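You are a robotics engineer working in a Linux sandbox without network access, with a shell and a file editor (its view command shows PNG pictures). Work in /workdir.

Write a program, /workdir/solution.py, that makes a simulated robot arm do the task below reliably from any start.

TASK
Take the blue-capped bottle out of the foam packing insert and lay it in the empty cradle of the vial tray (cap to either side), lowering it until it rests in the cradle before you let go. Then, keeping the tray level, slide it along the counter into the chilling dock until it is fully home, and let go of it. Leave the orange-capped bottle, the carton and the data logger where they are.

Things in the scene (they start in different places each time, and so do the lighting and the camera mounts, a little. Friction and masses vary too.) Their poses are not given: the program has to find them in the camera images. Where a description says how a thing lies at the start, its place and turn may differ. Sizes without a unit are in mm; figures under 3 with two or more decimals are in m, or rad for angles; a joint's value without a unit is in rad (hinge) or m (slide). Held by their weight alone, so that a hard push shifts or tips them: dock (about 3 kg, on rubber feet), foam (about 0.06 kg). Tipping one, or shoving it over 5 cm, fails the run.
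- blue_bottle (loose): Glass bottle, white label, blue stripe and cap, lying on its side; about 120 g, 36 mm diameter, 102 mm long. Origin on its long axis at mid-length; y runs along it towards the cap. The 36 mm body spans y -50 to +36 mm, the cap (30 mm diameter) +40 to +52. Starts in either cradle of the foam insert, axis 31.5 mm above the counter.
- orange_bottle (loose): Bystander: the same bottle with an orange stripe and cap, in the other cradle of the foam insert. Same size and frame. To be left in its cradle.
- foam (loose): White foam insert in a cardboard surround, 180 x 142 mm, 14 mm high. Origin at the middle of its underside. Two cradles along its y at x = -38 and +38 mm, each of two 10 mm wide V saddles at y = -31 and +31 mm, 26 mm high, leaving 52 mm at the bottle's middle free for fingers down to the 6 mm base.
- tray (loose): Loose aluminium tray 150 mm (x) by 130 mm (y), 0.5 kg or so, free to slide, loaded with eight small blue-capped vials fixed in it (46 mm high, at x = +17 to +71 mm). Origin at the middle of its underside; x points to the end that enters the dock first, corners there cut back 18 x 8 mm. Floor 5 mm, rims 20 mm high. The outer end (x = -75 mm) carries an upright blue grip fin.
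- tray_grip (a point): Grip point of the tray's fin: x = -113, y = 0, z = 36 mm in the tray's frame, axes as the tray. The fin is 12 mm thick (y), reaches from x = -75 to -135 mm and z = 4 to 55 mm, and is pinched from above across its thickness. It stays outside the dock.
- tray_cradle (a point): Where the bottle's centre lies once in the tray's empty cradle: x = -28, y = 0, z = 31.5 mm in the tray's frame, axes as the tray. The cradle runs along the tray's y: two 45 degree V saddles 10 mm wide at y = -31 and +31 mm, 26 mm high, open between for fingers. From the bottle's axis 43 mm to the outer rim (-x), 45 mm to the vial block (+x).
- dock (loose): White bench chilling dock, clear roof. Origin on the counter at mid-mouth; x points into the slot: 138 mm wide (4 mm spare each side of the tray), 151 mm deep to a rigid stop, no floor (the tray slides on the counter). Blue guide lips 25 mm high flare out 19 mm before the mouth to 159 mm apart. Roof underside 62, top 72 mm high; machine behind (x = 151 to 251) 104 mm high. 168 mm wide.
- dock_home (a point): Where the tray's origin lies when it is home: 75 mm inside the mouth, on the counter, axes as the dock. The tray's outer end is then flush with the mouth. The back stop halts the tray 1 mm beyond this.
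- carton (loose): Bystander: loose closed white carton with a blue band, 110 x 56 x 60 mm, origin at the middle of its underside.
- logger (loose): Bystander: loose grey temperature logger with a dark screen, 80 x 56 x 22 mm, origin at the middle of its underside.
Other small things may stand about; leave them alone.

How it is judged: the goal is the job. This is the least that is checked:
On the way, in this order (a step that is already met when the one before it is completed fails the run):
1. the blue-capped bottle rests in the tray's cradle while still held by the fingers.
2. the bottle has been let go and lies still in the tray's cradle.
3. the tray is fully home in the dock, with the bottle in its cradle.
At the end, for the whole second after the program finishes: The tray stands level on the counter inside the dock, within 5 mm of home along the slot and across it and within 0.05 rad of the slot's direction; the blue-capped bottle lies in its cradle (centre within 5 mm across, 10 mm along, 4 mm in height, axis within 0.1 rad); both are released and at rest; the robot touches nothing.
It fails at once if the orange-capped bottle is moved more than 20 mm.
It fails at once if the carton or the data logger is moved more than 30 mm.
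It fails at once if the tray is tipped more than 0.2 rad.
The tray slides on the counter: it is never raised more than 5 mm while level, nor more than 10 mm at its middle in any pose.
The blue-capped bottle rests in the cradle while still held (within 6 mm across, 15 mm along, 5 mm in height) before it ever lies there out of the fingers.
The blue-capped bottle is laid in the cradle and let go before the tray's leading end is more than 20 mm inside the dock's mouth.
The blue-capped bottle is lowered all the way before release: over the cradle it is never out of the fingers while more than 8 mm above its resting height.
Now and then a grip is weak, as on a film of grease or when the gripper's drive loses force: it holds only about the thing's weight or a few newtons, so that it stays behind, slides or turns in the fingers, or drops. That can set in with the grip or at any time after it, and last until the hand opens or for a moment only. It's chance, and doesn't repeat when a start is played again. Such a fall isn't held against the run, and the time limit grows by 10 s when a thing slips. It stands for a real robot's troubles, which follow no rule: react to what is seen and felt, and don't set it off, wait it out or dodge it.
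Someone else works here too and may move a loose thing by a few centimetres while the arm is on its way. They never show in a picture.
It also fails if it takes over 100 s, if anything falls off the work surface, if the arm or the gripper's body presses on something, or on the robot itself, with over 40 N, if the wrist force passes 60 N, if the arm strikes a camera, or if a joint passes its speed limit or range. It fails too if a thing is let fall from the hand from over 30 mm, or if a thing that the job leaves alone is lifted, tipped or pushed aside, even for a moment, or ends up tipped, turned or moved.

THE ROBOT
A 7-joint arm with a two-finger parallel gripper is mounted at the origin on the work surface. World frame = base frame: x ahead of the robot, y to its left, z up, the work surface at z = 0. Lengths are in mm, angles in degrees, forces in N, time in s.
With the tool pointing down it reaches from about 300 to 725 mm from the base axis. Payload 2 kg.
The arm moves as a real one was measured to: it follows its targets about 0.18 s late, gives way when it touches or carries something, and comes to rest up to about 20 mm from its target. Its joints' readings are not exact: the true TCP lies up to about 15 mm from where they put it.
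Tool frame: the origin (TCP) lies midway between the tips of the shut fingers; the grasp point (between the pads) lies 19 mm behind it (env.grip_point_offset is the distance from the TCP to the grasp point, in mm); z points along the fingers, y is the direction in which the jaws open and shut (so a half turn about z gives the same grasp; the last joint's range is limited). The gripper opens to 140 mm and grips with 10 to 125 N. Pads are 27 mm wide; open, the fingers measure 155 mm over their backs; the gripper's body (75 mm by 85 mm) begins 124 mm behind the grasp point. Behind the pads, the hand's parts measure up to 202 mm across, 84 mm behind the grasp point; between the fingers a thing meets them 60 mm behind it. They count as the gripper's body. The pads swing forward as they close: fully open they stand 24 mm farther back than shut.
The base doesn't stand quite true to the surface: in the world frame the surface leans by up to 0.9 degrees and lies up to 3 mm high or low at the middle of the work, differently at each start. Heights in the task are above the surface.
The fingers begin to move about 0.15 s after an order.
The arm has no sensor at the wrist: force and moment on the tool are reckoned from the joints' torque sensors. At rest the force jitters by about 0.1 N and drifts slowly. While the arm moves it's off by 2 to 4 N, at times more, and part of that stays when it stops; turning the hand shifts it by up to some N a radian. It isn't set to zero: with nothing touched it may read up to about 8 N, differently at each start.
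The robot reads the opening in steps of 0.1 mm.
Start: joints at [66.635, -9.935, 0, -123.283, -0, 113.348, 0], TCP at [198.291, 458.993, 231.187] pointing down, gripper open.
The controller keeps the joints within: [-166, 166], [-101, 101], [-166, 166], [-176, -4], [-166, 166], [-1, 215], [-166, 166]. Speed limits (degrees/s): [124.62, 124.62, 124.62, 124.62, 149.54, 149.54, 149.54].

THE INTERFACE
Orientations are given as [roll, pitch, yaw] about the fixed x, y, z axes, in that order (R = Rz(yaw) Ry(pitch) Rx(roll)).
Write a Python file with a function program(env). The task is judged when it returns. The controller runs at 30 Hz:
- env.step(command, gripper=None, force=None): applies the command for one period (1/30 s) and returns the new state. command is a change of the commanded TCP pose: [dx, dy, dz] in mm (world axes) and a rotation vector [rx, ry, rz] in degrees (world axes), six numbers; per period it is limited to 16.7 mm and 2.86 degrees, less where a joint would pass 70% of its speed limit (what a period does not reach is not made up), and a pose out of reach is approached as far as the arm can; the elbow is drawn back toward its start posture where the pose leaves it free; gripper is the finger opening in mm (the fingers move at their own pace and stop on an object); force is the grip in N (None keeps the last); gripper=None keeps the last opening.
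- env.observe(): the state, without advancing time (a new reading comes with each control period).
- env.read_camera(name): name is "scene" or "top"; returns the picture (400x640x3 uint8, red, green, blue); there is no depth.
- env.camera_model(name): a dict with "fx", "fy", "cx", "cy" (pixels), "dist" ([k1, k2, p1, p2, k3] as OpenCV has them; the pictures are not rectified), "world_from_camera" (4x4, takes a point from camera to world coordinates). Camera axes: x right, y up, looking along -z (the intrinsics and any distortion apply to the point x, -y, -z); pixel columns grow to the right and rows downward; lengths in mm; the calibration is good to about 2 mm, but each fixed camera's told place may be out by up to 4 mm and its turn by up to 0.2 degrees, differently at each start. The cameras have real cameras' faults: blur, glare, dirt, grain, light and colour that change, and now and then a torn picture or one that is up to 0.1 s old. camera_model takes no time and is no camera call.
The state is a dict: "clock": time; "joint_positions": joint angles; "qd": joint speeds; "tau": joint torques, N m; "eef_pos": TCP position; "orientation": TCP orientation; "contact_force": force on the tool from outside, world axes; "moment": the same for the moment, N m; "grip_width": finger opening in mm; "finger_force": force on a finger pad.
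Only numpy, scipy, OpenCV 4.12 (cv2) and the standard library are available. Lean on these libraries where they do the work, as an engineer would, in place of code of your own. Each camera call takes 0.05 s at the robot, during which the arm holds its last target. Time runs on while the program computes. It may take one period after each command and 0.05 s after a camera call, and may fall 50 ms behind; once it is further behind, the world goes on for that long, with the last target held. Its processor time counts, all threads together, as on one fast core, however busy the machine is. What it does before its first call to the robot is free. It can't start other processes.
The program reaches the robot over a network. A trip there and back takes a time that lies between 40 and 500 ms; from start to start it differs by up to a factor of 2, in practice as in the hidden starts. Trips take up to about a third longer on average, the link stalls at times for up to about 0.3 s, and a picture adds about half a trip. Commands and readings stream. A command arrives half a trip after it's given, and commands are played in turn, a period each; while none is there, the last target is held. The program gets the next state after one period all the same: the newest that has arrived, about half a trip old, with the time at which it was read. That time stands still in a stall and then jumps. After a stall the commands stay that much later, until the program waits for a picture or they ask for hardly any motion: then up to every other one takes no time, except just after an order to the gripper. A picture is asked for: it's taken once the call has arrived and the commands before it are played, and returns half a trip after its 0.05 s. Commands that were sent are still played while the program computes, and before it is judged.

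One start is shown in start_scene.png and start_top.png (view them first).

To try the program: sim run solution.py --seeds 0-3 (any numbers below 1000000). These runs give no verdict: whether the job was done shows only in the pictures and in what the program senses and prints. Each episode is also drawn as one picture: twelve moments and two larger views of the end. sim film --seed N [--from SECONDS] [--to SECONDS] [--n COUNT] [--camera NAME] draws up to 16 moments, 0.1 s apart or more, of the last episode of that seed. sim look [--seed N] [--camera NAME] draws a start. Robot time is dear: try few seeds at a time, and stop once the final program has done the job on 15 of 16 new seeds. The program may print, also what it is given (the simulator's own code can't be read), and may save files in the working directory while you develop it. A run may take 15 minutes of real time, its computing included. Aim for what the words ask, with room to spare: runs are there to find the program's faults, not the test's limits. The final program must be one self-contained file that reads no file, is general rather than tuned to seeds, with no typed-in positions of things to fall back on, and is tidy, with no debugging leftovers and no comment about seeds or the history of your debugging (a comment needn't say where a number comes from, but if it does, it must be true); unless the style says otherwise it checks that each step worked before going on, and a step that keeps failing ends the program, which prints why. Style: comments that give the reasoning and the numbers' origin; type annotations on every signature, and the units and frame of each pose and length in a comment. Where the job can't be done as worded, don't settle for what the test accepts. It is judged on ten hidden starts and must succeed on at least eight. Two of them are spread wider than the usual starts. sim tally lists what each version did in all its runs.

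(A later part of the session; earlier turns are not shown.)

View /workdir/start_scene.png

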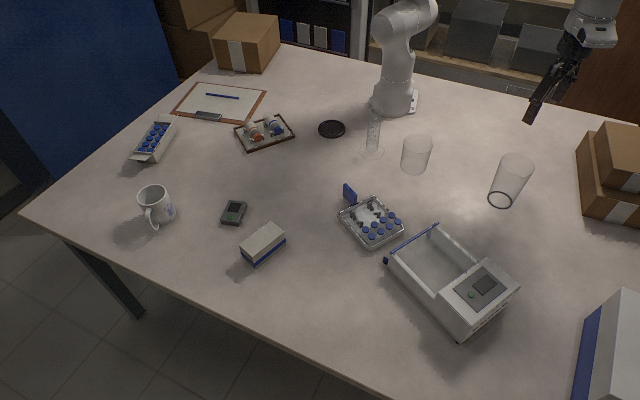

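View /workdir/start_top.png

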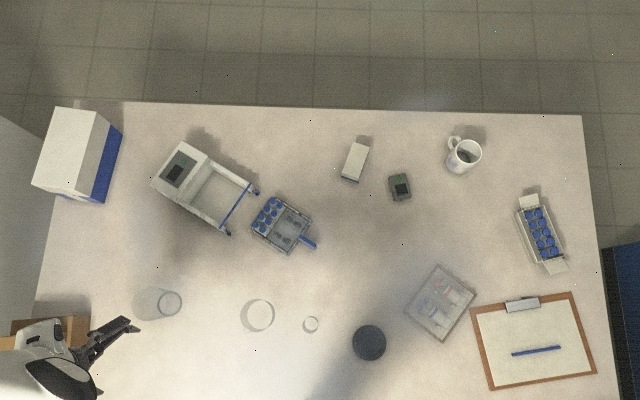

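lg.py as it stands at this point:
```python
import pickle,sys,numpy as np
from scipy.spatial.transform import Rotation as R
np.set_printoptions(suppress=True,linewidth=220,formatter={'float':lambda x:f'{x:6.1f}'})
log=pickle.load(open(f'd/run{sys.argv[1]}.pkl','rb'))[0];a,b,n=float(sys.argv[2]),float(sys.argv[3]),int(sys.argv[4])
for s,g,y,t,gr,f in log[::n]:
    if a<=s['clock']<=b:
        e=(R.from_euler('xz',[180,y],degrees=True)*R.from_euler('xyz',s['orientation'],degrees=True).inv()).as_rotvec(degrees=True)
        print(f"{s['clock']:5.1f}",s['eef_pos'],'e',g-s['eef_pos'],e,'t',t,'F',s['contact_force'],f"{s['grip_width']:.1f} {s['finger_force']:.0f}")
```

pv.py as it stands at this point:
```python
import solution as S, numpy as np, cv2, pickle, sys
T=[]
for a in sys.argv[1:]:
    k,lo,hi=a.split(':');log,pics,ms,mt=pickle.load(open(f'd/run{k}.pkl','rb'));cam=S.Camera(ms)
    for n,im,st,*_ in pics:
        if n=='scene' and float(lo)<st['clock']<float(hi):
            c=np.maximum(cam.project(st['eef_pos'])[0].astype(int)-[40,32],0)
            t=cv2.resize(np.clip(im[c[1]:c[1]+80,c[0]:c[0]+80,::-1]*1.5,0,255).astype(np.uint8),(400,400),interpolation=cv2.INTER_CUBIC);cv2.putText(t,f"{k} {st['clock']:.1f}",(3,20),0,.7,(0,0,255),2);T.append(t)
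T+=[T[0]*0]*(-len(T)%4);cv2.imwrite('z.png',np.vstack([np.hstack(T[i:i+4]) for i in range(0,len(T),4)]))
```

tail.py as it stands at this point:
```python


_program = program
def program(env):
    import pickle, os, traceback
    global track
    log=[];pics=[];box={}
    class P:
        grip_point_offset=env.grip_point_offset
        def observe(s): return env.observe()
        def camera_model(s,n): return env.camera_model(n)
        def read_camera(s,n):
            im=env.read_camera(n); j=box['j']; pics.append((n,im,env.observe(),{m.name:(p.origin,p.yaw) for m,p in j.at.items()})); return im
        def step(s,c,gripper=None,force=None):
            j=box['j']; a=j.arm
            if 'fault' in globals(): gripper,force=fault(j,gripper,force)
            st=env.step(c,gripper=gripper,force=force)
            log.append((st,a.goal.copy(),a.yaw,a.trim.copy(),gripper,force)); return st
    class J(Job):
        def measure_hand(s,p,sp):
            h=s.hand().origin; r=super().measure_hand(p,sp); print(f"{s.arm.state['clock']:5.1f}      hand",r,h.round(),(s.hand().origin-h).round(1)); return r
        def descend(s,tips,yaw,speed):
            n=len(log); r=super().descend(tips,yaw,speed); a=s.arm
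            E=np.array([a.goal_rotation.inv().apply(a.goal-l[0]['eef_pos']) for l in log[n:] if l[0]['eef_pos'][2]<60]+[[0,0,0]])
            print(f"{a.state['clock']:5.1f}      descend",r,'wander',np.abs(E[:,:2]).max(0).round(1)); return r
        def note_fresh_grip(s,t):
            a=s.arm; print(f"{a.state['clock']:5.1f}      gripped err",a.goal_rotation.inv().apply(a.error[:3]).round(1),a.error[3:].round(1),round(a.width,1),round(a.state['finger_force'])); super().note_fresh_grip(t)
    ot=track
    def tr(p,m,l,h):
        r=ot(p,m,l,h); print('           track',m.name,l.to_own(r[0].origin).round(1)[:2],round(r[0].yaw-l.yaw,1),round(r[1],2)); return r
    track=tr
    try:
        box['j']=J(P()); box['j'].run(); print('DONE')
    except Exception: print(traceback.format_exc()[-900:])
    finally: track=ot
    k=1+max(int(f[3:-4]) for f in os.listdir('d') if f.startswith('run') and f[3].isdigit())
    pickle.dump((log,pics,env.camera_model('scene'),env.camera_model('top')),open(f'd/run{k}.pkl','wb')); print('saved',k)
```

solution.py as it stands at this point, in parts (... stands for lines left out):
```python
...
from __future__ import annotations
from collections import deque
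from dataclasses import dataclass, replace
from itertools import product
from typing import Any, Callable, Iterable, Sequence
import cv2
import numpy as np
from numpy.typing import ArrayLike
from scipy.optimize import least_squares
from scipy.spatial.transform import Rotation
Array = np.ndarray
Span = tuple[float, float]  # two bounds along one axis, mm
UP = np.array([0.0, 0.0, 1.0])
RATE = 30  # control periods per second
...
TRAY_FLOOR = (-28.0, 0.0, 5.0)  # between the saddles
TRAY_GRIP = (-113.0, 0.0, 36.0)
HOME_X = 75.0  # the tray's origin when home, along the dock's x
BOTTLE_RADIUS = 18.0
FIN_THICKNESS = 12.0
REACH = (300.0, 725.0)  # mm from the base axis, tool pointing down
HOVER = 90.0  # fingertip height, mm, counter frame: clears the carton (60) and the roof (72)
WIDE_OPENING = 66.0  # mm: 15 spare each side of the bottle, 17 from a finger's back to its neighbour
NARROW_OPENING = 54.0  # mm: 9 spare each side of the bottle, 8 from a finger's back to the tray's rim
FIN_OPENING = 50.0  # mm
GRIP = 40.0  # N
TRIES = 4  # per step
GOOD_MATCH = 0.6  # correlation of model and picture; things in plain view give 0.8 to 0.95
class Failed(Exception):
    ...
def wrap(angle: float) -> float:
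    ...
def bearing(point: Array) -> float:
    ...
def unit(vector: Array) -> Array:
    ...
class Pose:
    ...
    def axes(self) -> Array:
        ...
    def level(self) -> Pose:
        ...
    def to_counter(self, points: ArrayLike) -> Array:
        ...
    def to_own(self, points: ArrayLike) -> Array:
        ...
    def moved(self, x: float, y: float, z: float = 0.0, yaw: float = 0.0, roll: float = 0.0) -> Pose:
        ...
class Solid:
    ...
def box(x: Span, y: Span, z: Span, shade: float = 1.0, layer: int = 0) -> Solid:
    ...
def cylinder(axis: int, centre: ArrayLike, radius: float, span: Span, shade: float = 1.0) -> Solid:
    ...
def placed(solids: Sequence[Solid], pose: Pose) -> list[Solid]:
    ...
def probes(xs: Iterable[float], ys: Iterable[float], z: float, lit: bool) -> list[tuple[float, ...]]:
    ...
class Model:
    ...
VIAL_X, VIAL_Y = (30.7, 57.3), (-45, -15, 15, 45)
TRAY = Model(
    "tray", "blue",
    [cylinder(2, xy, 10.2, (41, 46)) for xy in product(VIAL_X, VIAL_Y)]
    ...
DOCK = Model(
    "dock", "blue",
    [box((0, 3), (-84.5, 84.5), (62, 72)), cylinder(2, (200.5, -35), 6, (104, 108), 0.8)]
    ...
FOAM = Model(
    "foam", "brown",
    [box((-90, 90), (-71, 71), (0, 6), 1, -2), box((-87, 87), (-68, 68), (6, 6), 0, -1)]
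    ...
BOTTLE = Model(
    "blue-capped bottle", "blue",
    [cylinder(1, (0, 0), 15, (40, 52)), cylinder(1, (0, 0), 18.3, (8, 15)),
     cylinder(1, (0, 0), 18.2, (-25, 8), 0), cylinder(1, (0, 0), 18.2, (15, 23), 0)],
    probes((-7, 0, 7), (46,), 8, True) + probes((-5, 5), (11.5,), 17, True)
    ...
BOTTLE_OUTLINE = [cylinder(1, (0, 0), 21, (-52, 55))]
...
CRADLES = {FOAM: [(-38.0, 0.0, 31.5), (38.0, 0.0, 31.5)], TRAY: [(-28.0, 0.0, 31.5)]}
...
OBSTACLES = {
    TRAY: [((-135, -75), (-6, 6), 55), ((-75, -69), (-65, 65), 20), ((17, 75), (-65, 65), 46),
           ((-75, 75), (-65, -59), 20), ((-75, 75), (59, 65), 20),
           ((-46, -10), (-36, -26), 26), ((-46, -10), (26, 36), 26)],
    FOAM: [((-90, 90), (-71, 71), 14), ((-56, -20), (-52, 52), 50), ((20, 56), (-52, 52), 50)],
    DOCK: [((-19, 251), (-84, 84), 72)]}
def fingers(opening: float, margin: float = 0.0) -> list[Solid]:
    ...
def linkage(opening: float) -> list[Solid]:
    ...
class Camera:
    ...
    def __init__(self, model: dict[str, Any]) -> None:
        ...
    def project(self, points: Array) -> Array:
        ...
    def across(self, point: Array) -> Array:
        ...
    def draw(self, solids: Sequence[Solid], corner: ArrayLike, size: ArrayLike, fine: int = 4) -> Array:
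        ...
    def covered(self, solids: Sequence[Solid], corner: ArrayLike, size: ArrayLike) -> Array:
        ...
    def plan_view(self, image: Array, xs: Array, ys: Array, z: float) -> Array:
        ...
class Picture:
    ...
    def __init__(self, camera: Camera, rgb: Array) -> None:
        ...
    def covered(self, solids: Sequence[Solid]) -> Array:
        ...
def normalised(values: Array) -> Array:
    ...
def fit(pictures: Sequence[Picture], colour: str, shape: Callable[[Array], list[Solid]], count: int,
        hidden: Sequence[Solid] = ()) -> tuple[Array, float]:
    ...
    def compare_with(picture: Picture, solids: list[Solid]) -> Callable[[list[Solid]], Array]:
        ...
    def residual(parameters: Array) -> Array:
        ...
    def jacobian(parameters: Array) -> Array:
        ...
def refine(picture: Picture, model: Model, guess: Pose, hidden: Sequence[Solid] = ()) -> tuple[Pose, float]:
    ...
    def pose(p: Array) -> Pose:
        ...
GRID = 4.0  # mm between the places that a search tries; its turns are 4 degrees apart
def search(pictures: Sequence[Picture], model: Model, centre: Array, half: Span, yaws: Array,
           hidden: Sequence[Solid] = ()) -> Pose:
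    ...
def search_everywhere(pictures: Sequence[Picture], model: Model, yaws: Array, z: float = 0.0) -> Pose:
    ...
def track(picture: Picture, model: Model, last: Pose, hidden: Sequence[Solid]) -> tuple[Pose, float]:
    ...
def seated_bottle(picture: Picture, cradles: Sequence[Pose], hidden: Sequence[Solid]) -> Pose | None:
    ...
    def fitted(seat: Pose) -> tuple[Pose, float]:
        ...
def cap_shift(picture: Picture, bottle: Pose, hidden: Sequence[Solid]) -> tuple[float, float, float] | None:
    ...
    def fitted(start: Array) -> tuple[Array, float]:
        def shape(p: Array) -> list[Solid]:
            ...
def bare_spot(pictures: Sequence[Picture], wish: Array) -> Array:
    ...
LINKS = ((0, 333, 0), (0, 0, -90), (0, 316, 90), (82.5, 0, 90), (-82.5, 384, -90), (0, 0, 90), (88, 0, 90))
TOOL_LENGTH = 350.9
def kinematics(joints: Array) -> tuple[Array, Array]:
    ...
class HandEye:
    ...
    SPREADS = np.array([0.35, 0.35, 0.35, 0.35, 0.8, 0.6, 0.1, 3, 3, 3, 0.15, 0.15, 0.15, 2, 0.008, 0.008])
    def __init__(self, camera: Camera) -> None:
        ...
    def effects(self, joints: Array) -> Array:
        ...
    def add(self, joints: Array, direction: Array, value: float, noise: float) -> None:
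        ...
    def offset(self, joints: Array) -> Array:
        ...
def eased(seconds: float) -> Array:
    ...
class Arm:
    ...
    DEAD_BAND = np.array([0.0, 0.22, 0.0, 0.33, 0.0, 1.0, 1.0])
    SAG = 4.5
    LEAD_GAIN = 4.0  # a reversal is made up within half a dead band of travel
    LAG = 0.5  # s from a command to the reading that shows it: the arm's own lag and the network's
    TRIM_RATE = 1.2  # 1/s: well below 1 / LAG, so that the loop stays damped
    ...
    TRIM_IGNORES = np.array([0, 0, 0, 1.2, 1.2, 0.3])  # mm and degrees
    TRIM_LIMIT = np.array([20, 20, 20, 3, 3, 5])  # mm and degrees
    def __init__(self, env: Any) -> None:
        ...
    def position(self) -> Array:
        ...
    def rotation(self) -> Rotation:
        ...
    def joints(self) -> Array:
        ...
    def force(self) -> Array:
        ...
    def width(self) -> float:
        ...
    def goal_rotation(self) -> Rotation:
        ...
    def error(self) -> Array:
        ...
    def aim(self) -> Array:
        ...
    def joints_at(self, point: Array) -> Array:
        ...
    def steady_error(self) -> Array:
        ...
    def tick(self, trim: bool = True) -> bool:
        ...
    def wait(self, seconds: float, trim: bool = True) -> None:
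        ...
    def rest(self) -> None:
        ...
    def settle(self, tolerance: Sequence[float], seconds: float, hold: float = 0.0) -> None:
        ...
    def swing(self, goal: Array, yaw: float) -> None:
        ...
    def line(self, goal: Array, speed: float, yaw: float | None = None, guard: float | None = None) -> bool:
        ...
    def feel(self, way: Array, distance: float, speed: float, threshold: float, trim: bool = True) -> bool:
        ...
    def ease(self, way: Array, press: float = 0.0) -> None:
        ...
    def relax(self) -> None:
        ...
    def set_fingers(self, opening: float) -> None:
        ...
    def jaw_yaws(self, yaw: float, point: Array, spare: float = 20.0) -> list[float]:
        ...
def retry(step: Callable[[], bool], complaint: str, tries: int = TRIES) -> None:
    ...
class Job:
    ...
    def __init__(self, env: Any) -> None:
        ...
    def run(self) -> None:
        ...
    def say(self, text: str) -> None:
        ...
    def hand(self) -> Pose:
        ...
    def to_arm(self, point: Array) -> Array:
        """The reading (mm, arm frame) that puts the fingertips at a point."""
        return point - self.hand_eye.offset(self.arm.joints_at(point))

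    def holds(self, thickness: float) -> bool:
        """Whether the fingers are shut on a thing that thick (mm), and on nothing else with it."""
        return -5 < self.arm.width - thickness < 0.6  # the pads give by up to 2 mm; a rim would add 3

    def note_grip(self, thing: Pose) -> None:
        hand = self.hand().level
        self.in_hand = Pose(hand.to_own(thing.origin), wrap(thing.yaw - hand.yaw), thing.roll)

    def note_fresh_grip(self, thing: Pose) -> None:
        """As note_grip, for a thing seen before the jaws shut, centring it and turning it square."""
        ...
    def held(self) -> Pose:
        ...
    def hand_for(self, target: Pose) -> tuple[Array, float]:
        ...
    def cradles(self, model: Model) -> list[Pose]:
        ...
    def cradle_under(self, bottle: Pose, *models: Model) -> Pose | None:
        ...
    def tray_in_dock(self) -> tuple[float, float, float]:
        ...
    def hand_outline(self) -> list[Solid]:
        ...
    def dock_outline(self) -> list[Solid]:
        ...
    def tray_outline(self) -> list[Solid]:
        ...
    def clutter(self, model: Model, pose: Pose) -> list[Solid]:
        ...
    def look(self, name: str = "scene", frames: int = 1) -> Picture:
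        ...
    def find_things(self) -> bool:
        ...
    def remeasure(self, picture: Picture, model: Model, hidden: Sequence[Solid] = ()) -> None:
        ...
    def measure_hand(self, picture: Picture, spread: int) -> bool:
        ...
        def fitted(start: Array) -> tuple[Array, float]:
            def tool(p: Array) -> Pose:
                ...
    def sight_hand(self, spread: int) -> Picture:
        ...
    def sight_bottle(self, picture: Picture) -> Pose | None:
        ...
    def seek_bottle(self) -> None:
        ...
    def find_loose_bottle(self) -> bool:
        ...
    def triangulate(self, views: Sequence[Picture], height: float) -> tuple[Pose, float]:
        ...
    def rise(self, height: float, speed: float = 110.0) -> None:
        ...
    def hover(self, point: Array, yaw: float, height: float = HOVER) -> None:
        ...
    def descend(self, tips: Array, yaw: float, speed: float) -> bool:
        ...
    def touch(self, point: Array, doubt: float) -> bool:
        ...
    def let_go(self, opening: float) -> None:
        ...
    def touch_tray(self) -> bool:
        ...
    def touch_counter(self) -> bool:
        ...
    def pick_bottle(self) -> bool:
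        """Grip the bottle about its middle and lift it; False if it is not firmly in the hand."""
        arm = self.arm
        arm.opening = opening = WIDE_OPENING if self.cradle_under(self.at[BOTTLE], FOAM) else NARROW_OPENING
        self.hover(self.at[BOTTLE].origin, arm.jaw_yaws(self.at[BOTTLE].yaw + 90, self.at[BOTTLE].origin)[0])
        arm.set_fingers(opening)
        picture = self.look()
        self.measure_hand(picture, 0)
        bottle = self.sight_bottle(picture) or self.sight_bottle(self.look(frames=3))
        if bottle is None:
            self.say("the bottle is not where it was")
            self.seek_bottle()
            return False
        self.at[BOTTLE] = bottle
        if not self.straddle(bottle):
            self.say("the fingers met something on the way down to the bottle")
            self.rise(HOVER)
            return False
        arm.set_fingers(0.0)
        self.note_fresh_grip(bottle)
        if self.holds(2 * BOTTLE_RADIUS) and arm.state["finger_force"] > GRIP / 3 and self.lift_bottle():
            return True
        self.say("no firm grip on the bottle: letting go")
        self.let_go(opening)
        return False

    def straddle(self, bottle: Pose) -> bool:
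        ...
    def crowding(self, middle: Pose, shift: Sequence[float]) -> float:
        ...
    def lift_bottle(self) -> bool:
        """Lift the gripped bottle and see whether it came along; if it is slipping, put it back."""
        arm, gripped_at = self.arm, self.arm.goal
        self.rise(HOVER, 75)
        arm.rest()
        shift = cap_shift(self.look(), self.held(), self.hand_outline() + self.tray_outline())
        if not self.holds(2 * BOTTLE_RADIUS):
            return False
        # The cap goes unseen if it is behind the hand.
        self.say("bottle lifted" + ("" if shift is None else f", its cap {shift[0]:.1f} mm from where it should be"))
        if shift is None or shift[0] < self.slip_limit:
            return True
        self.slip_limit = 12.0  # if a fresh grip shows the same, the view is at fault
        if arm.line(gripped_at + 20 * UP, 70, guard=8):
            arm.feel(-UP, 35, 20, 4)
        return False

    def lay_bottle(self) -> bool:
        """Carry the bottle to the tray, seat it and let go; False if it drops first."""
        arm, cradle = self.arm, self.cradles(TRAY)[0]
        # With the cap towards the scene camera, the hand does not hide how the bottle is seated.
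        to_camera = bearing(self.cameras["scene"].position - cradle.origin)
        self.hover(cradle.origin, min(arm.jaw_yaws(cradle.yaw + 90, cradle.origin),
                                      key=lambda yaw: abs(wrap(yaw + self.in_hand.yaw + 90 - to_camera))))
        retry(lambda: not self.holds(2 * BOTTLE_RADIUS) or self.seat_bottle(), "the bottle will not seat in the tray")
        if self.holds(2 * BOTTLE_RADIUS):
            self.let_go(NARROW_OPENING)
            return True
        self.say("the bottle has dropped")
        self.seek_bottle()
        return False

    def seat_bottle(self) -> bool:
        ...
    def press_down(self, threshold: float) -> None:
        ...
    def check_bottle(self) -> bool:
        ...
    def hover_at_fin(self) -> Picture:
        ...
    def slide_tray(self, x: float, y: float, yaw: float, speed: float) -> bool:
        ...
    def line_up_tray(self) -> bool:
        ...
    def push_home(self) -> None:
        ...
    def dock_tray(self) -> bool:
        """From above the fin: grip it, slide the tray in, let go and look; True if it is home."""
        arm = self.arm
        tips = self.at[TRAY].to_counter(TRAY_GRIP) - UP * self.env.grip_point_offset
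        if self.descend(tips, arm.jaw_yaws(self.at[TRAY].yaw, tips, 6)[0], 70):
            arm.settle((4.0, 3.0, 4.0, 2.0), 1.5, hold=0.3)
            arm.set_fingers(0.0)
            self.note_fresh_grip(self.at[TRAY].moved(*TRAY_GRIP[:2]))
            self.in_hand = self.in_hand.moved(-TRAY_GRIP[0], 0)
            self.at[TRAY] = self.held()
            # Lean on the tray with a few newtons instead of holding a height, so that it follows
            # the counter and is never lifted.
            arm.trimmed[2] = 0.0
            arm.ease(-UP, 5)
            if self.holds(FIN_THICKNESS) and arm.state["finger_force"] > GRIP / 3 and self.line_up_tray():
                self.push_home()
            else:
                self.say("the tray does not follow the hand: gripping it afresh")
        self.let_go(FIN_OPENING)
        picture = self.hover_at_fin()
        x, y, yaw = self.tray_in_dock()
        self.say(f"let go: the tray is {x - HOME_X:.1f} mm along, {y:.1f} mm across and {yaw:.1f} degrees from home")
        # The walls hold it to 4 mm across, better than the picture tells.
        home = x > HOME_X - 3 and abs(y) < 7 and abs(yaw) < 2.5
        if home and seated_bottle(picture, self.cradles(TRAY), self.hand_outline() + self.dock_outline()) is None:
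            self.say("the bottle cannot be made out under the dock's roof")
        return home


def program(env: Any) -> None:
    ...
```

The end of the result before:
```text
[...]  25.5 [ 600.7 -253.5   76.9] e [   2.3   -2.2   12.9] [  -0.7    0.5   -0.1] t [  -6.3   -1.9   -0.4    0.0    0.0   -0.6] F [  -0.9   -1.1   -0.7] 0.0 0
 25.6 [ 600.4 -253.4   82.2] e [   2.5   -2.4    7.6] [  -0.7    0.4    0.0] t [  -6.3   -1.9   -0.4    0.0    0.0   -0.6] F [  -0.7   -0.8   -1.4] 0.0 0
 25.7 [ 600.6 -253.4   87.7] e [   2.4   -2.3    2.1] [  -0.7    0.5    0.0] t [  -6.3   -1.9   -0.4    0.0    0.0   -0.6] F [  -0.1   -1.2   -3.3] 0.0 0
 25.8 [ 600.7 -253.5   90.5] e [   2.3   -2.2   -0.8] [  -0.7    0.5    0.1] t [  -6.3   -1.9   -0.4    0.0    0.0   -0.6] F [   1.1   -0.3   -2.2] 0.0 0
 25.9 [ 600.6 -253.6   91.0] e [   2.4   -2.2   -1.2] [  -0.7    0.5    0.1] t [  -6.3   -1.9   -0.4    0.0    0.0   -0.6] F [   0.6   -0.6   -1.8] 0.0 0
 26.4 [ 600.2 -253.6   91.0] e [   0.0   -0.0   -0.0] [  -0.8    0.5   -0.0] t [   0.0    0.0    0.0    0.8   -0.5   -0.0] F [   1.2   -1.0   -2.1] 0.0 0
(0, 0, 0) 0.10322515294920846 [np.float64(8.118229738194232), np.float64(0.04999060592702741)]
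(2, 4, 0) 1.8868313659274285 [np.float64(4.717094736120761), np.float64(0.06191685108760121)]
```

```bash
cd /workdir && export OMP_NUM_THREADS=1; cat > p9.py <<'E'
s=open('solution.py').read()
def R(a,b):
    global s
    assert s.count(a)==1,(s.count(a),a)
    s=s.replace(a,b)
R('''    def note_grip(self''','''    def grips(self, thickness: float) -> bool:
        """As holds, and with a fair share of the force that was ordered."""
        return self.holds(thickness) and self.arm.state["finger_force"] > GRIP / 3

    def note_grip(self''')
R('''self.holds(2 * BOTTLE_RADIUS) and arm.state["finger_force"] > GRIP / 3 and''','''self.grips(2 * BOTTLE_RADIUS) and''')
R('''self.holds(FIN_THICKNESS) and arm.state["finger_force"] > GRIP / 3 and''','''self.grips(FIN_THICKNESS) and''')
a=s.index("        shift = cap_shift(self.look(), self.held()");b=s.index("    def lay_bottle(")
s=s[:a]+'''        if self.grips(2 * BOTTLE_RADIUS):
            shift = cap_shift(self.look(), self.held(), self.hand_outline() + self.tray_outline())
            off = 0.0 if shift is None else shift[0]  # the cap goes unseen if it is behind the hand
            if off < self.slip_limit and self.grips(2 * BOTTLE_RADIUS):
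                self.say("bottle lifted")
                return True
            self.say(f"the bottle is slipping: its cap is {off:.1f} mm from where it should be")
            self.slip_limit = 12.0  # if a fresh grip shows the same, the view is at fault
        if self.holds(2 * BOTTLE_RADIUS) and arm.line(gripped_at + 20 * UP, 70, guard=8):
            arm.feel(-UP, 35, 20, 4)
        return False

'''+s[b:]
open('solution.py','w').write(s)
t=open('tail.py').read()
t=t.replace("    track=tr\n","    track=tr\n    global cap_shift\n    oc=cap_shift\n    def cs(*a):\n        r=oc(*a); print('           cap',r and np.round(r,1)); return r\n    cap_shift=cs\n").replace("finally: track=ot","finally: track=ot; cap_shift=oc")
open('tail.py','w').write(t)
E
python3 p9.py; for m in carry:2 tray:25; do (cat solution.py tail.py f1.py; echo "MODE='${m%:*}'") > devf.py; sim run devf.py --seeds ${m#*:} | grep -v "track\|hand True"; done
```

```text
seed 2: ran (78.18 s, 2.99 s of it while the program computed)
  peaks (forces smoothed over 0.04 s; joint_speed as a share of its limit): {'wrist_N': 7.63, 'joint_speed': 0.66}
  printed:
      1.1 s  tray at [518. 151.] mm, 32.9 degrees, match 0.89
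      1.1 s  dock at [609. 233.] mm, 48.6 degrees, match 0.89
      1.1 s  foam at [ 570. -235.] mm, 170.6 degrees, match 0.93
      9.2      descend True wander [4.5 3. ]
     15.6      descend True wander [ 1.9 10.5]
     18.8 s  the fingertips are [-0.2 10.9 -1.2] mm from their reading
     24.2      descend True wander [0.4 3.5]
     27.8      gripped err [-0.4 -0.3  0.4] [-0.4  0.1 -0. ] 34.0 40
               cap [ 0.1 -0.2  0. ]
     29.6 s  bottle lifted
    FAULT 30.9
     33.0 s  the bottle has dropped
     38.1 s  the bottle is at [547.  52.  18.] mm
     45.4      descend True wander [1.1 1. ]
     49.1      gripped err [-0.4  0.2 -0.3] [ 0.  -0.1  0.3] 33.9 39
               cap [ 0.4 -0.2  0.4]
     51.0 s  bottle lifted
     56.0      descend True wander [0.4 1.3]
               cap [1.9 1.3 1.4]
     58.0 s  bottle down: hand -0.6 mm high, cap 1.3 mm along and 1.4 mm aside
     61.8 s  the bottle lies [-0.  -0.9  0. ] mm from the cradle's middle
     63.7      descend True wander [4.3 1.6]
     65.9      gripped err [ 0.5  0.1 -0.9] [-0.2 -0.3 -0.4] 10.8 40
     68.5 s  lined up: -119.5, 0.2 mm, -0.6 degrees in the dock's frame
     76.3 s  let go: the tray is -0.3 mm along, -0.8 mm across and -1.2 degrees from home
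    DONE
    saved 21
seed 2 drawn, picture: /workdir/pics/film_36_2.png
1 run
seed 25: ran (66.06 s, 1.6 s of it while the program computed)
  peaks (forces smoothed over 0.04 s; joint_speed as a share of its limit): {'wrist_N': 14.31, 'joint_speed': 0.64}
  printed:
      1.5 s  tray at [518.  88.] mm, 63.0 degrees, match 0.97
      1.5 s  dock at [582. 209.] mm, 54.5 degrees, match 0.95
      1.5 s  foam at [ 529. -430.] mm, 171.0 degrees, match 0.94
      8.0      descend True wander [1.5 1. ]
     14.9      descend True wander [ 4.2 12.4]
     18.3 s  the fingertips are [-5.   6.4 -5.4] mm from their reading
     23.8      descend True wander [0.6 4.5]
     27.0      gripped err [-0.3  0.5  0.1] [-0.5  0.  -0.3] 34.0 40
               cap [ 2.4 -2.8  1. ]
     28.9 s  bottle lifted
     34.4      descend True wander [4.9 2. ]
               cap [5.9 6.6 0.3]
     37.8 s  bottle down: hand -9.3 mm high, cap 6.6 mm along and 0.3 mm aside
     42.8      descend True wander [2.3 2.2]
               cap [4.9 5.5 0.3]
     45.9 s  bottle down: hand -9.4 mm high, cap 5.5 mm along and 0.3 mm aside
     50.9      descend True wander [2.6 1.6]
               cap [3.2 3.5 0.4]
     53.7 s  bottle down: hand -9.4 mm high, cap 3.5 mm along and 0.4 mm aside
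     58.6      descend True wander [2.7 1.6]
               cap [3.5 3.8 0.6]
     61.6 s  bottle down: hand -9.4 mm high, cap 3.8 mm along and 0.6 mm aside
    ^^^^^^^^^^^^^^^^^^^^^^^^^^^^^^^^^^^^^^^^^^^
      File "/workdir/devf.py", line 688, in retry
        if not any(step() for _ in range(tries)):
               ~~~^^^^^^^^^^^^^^^^^^^^^^^^^^^^^^
      File "/workdir/devf.py", line 688, in <genexpr>
        if not any(step() for _ in range(tries)):
                   ~~~~^^
      File "/workdir/devf.py", line 715, in <lambda>
        retry(lambda: self.pick_bottle() and self.lay_bottle() and self.check_bottle(),
                                             ~~~~~~~~~~~~~~~^^
      File "/workdir/devf.py", line 1088, in lay_bottle
        retry(lambda: not self.holds(2 * BOTTLE_RADIUS) or self.seat_bottle(), "the bottle will not seat in the tray")
        ~~~~~^^^^^^^^^^^^^^^^^^^^^^^^^^^^^^^^^^^^^^^^^^^^^^^^^^^^^^^^^^^^^^^^^^^^^^^^^^^^^^^^^^^^^^^^^^^^^^^^^^^^^^^^^
      File "/workdir/devf.py", line 689, in retry
        raise Failed(complaint)
    program.Failed: the bottle will not seat in the tray
    
    saved 22
seed 25 drawn, picture: /workdir/pics/film_37_25.png
1 run
```

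```bash
cd /workdir && export OMP_NUM_THREADS=1; python3 lg.py 22 28 40 6 | cut -c1-30,140-200; python3 pv.py 22:28:55; python3 lg.py 22 11 16 4
```

View /workdir/z.png

```text
 28.1 [ 493.6 -426.5   78.4] e   -1.3] 35.1 16
 28.3 [ 493.6 -426.6   94.9] e   -0.2] 35.1 16
 28.9 [ 493.0 -426.3   95.9] e   -0.9] 35.1 16
 29.1 [ 493.0 -426.4   95.9] e   -0.9] 35.1 16
 29.3 [ 492.7 -426.1   95.8] e   -1.5] 35.1 16
 29.6 [ 498.5 -417.9   95.2] e   -0.0] 35.1 16
 29.7 [ 512.0 -397.4   94.3] e   -1.2] 35.1 16
 29.9 [ 535.3 -348.0   93.4] e   -0.3] 35.1 16
 30.1 [ 550.9 -298.6   93.6] e   -0.7] 35.1 16
 30.3 [ 562.4 -240.4   94.2] e   -0.4] 35.1 16
 30.5 [ 567.6 -174.0   94.6] e    0.1] 35.1 16
 30.7 [ 565.3 -116.9   94.9] e   -2.7] 35.1 16
 30.9 [ 556.2  -57.8   95.0] e   -0.3] 35.1 16
 31.1 [ 542.8   -8.3   94.9] e   -0.9] 35.1 16
 31.3 [ 528.5   28.6   94.8] e   -0.6] 35.1 16
 31.6 [ 518.1   49.1   94.8] e   -0.9] 35.1 16
 31.7 [ 513.6   54.8   94.7] e   -3.1] 35.1 16
 31.9 [ 511.3   57.2   94.5] e   -3.7] 35.1 16
 32.7 [ 511.2   57.8   94.4] e   -3.0] 35.1 16
 32.9 [ 511.2   57.7   94.4] e   -2.7] 35.1 16
 33.1 [ 511.0   57.7   94.1] e   -2.5] 35.1 16
 33.3 [ 508.4   57.4   90.6] e   -1.4] 35.1 16
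 33.5 [ 506.8   57.5   83.4] e   -0.9] 35.1 16
 33.7 [ 506.9   58.0   70.5] e    0.5] 35.1 16
 33.9 [ 507.5   58.6   56.5] e    0.5] 35.1 16
 34.0 [ 508.4   59.1   43.8] e   -1.3] 35.1 16
 34.3 [ 509.6   59.2   30.9] e    1.1] 35.1 16
 34.5 [ 510.6   59.1   27.2] e    1.7] 35.1 16
 34.7 [ 513.0   59.2   28.3] e    0.6] 35.1 16
 34.9 [ 515.2   59.2   29.8] e    1.0] 35.1 16
 35.1 [ 515.6   59.0   29.4] e    1.2] 35.1 16
 35.3 [ 514.6   58.8   26.1] e   -1.0] 35.1 16
 35.5 [ 513.6   58.6   22.6] e    0.5] 35.1 16
 35.7 [ 513.4   58.6   18.6] e    3.2] 35.1 16
 35.9 [ 513.5   58.6   18.5] e    2.7] 35.1 16
 36.0 [ 514.0   58.7   17.7] e    2.4] 35.1 17
 36.3 [ 514.9   58.5   14.7] e    1.3] 35.2 17
 36.5 [ 515.1   58.4   12.5] e    1.4] 35.2 16
 36.7 [ 515.4   58.3   10.7] e    2.0] 35.2 16
 36.9 [ 515.6   58.3    8.3] e    9.7] 35.4 19
 37.1 [ 516.2   58.1    8.3] e    6.2] 35.4 16
 37.8 [ 517.5   57.6    8.3] e    7.2] 35.4 16
 38.0 [ 517.5   57.6    8.3] e    7.3] 35.4 16
 38.2 [ 517.6   57.6    8.4] e    3.3] 35.4 14
 38.4 [ 517.6   57.6    8.4] e    3.8] 35.4 14
 38.6 [ 517.6   57.6    8.4] e    4.1] 35.3 16
 38.8 [ 517.6   57.6    8.4] e    3.9] 35.3 16
 39.0 [ 517.6   57.6    8.4] e    3.9] 35.3 16
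 39.2 [ 517.6   57.6    8.5] e    2.4] 35.3 16
 39.4 [ 514.4   57.8    9.3] e   -0.8] 35.3 16
 39.6 [ 511.6   57.9   17.6] e   -1.0] 35.3 16
 39.8 [ 514.5   58.3   41.6] e   -1.6] 35.3 16
 11.1 [ 512.4   60.7   96.8] e [  19.1 -152.1   -3.2] [  -0.8    0.2    9.6] t [  -1.7    1.0    0.6   -0.0    0.0   -0.5] F [  -1.3    0.3    0.1] -0.0 0
 11.2 [ 512.9   47.9   95.7] e [  17.0 -185.3   -2.0] [  -0.7   -0.0   10.8] t [  -1.7    1.0    0.1   -0.0    0.0   -0.5] F [  -0.2    2.5    1.2] -0.0 0
 11.3 [ 515.7   22.6   95.1] e [   9.2 -202.6   -1.4] [  -0.7    0.0   11.6] t [  -1.7    1.0   -0.2   -0.0    0.0   -0.5] F [  -0.0    0.5   -1.3] -0.0 0
 11.4 [ 520.9  -17.0   95.8] e [  -2.7 -198.2   -2.1] [  -0.6    0.2   11.6] t [  -1.7    1.0   -0.5   -0.0    0.0   -0.5] F [   0.6    0.3    2.0] -0.0 0
 11.6 [ 522.8  -57.7   96.1] e [ -10.6 -181.3   -2.4] [  -0.4    0.2   10.8] t [  -1.7    1.0   -0.9   -0.0    0.0   -0.5] F [   2.1   -2.4    0.7] -0.0 0
 11.7 [ 523.4 -106.7   96.1] e [ -13.6 -141.0   -2.4] [  -0.0    0.4    8.7] t [  -1.7    1.0   -1.3   -0.0    0.0   -0.5] F [   1.6   -1.0    0.9] -0.0 0
 11.9 [ 521.8 -162.4   97.1] e [ -11.6  -85.2   -3.4] [   0.5    0.8    5.5] t [  -1.0    0.7   -1.7   -0.0    0.0   -0.5] F [  -0.8    0.2    0.4] -0.0 0
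 12.0 [ 519.4 -192.8   97.9] e [  -9.2  -54.8   -4.1] [   0.6    1.0    3.8] t [  -0.0    0.4   -2.3   -0.0    0.0   -0.5] F [  -1.7   -1.8   -1.2] -0.0 0
 12.1 [ 513.0 -230.1   97.6] e [  -2.8  -17.4   -3.8] [   0.8    1.2    1.7] t [   0.3    0.4   -2.9   -0.0    0.0   -0.4] F [  -1.4   -2.1   -0.1] -0.0 0
 12.2 [ 509.4 -245.4   96.7] e [   0.9   -2.2   -3.0] [   1.0    1.2    0.9] t [   0.0   -0.6   -3.5   -0.0    0.0   -0.2] F [   0.1   -2.2   -0.7] -0.0 0
 12.3 [ 508.7 -251.6   96.1] e [   1.5    4.0   -2.4] [   1.1    1.2    0.5] t [   0.2   -0.5   -3.8   -0.0    0.0   -0.1] F [  -1.5   -2.7   -1.4] -0.0 0
 12.5 [ 514.0 -250.9   96.5] e [  -3.7    3.3   -2.7] [   1.2    1.3    0.1] t [   0.1    0.2   -4.2   -0.0    0.0   -0.1] F [   0.7   -2.4    0.7] -0.0 0
 12.6 [ 516.4 -249.1   96.0] e [  -6.2    1.5   -2.2] [   1.2    1.3   -0.2] t [  -0.7    0.6   -4.6   -0.0    0.0   -0.1] F [   0.7   -1.7   -0.3] -0.0 0
 12.8 [ 516.5 -249.1   95.0] e [  -6.3    1.5   -1.2] [   1.1    1.3   -0.2] t [  -1.6    0.8   -4.9   -0.0    0.1   -0.1] F [   1.1   -1.8    0.1] -0.0 0
 12.9 [ 516.2 -249.9   94.5] e [  -5.9    2.3   -0.7] [   1.0    1.3   -0.1] t [  -2.6    1.1   -5.1   -0.0    0.1   -0.1] F [   0.6   -2.2    0.1] -0.0 0
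 13.0 [ 516.1 -249.7   94.1] e [  -5.8    2.1   -0.3] [   0.9    1.3   -0.1] t [  -3.5    1.4   -5.2   -0.0    0.1   -0.1] F [   1.2   -2.3   -0.4] -0.0 0
 13.2 [ 515.9 -248.9   93.2] e [  -5.7    1.3    0.6] [   0.8    1.2   -0.1] t [  -4.5    1.7   -5.2   -0.0    0.1   -0.1] F [   0.6   -2.8   -1.0] -0.0 0
 13.3 [ 516.0 -248.5   92.9] e [  -5.8    0.9    0.8] [   0.7    1.2   -0.1] t [  -5.4    1.9   -5.1   -0.0    0.1   -0.1] F [   1.2   -2.7   -1.0] -0.0 0
 13.4 [ 516.0 -248.4   92.9] e [  -5.7    0.8    0.9] [   0.7    1.2   -0.1] t [  -6.3    2.1   -4.9   -0.0    0.1   -0.1] F [   1.2   -2.8   -1.0] -0.0 0
 13.6 [ 515.8 -248.3   92.6] e [  -5.6    0.7    1.2] [   0.6    1.2   -0.1] t [  -7.2    2.2   -4.8   -0.0    0.1   -0.1] F [   1.1   -2.6   -1.3] -0.0 0
 13.7 [ 515.3 -247.9   92.0] e [  -5.1    0.3    1.7] [   0.5    1.2   -0.1] t [  -8.1    2.3   -4.6   -0.0    0.1   -0.1] F [   0.7   -2.0   -0.6] -0.0 0
 13.8 [ 514.8 -247.6   91.5] e [  -4.6   -0.0    1.8] [   0.4    1.2   -0.1] t [  -8.9    2.3   -4.3   -0.0    0.1   -0.1] F [   0.2   -1.3   -0.7] -0.0 0
 14.0 [ 514.3 -247.3   91.0] e [  -4.1   -0.3   -6.7] [   0.4    1.1   -0.0] t [  -9.6    2.3   -4.2   -0.0    0.1   -0.1] F [  -0.5   -1.0   -0.7] -0.0 0
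 14.1 [ 513.9 -247.1   90.5] e [  -3.6   -0.5  -23.1] [   0.3    1.1   -0.0] t [ -10.2    2.2   -4.2   -0.0    0.1   -0.1] F [  -0.7   -0.5   -0.6] -0.0 0
 14.2 [ 513.4 -246.9   90.1] e [  -3.2   -0.7  -42.0] [   0.2    1.1    0.0] t [ -10.7    2.1   -4.2   -0.0    0.1   -0.1] F [  -1.0    0.2   -1.6] -0.0 0
 14.4 [ 512.7 -246.6   89.4] e [  -2.5   -1.0  -58.2] [   0.1    1.0    0.0] t [ -11.2    2.0   -4.2   -0.0    0.1   -0.1] F [  -0.4   -0.3   -0.2] -0.0 0
 14.5 [ 509.1 -244.8   86.2] e [   1.1   -2.8  -64.0] [  -0.1    0.7    0.1] t [ -11.4    1.8   -4.2   -0.0    0.1   -0.1] F [  -0.6   -0.9    0.8] -0.0 0
 14.7 [ 502.5 -241.9   76.2] e [   7.8   -5.6  -54.4] [  -0.4    0.0    0.1] t [ -10.8    1.1   -4.2   -0.0    0.1   -0.1] F [  -0.7   -2.0    1.9] -0.0 0
 14.8 [ 499.8 -241.7   58.5] e [  10.4   -5.9  -36.8] [  -0.3   -0.1    0.1] t [ -10.1    0.4   -4.2   -0.0    0.1   -0.1] F [   0.4   -0.5    0.2] -0.0 0
 14.9 [ 498.2 -242.0   40.9] e [  12.1   -5.6  -19.2] [  -0.2   -0.3    0.1] t [  -9.2   -0.5   -4.2   -0.0    0.1   -0.1] F [  -0.3    0.3    1.5] -0.0 0
 15.0 [ 496.9 -242.3   25.8] e [  13.3   -5.3   -4.1] [  -0.2   -0.6    0.0] t [  -9.2   -0.5   -4.2   -0.0    0.1   -0.1] F [   1.0   -0.5   -2.4] -0.0 0
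 15.1 [ 496.6 -242.6   18.0] e [  13.6   -4.9    3.8] [  -0.2   -0.7    0.0] t [  -9.2   -0.5   -4.2   -0.0    0.1   -0.1] F [   1.0   -0.7   -1.0] -0.0 0
 15.3 [ 499.1 -244.0   18.0] e [  11.2   -3.6    3.7] [  -0.1   -0.4    0.0] t [  -9.2   -0.5   -4.2   -0.0    0.1   -0.1] F [   0.8    0.2   -0.2] -0.0 0
 15.4 [ 501.6 -245.4   19.9] e [   8.6   -2.2    1.8] [  -0.1   -0.1    0.0] t [  -9.2   -0.5   -4.2   -0.0    0.1   -0.1] F [   0.4   -0.9   -0.6] -0.0 0
 15.6 [ 502.6 -245.9   20.6] e [   7.6   -1.7    1.1] [  -0.1    0.0    0.1] t [  -9.2   -0.5   -4.2   -0.0    0.1   -0.1] F [   0.3   -1.3   -0.1] 0.0 0
```

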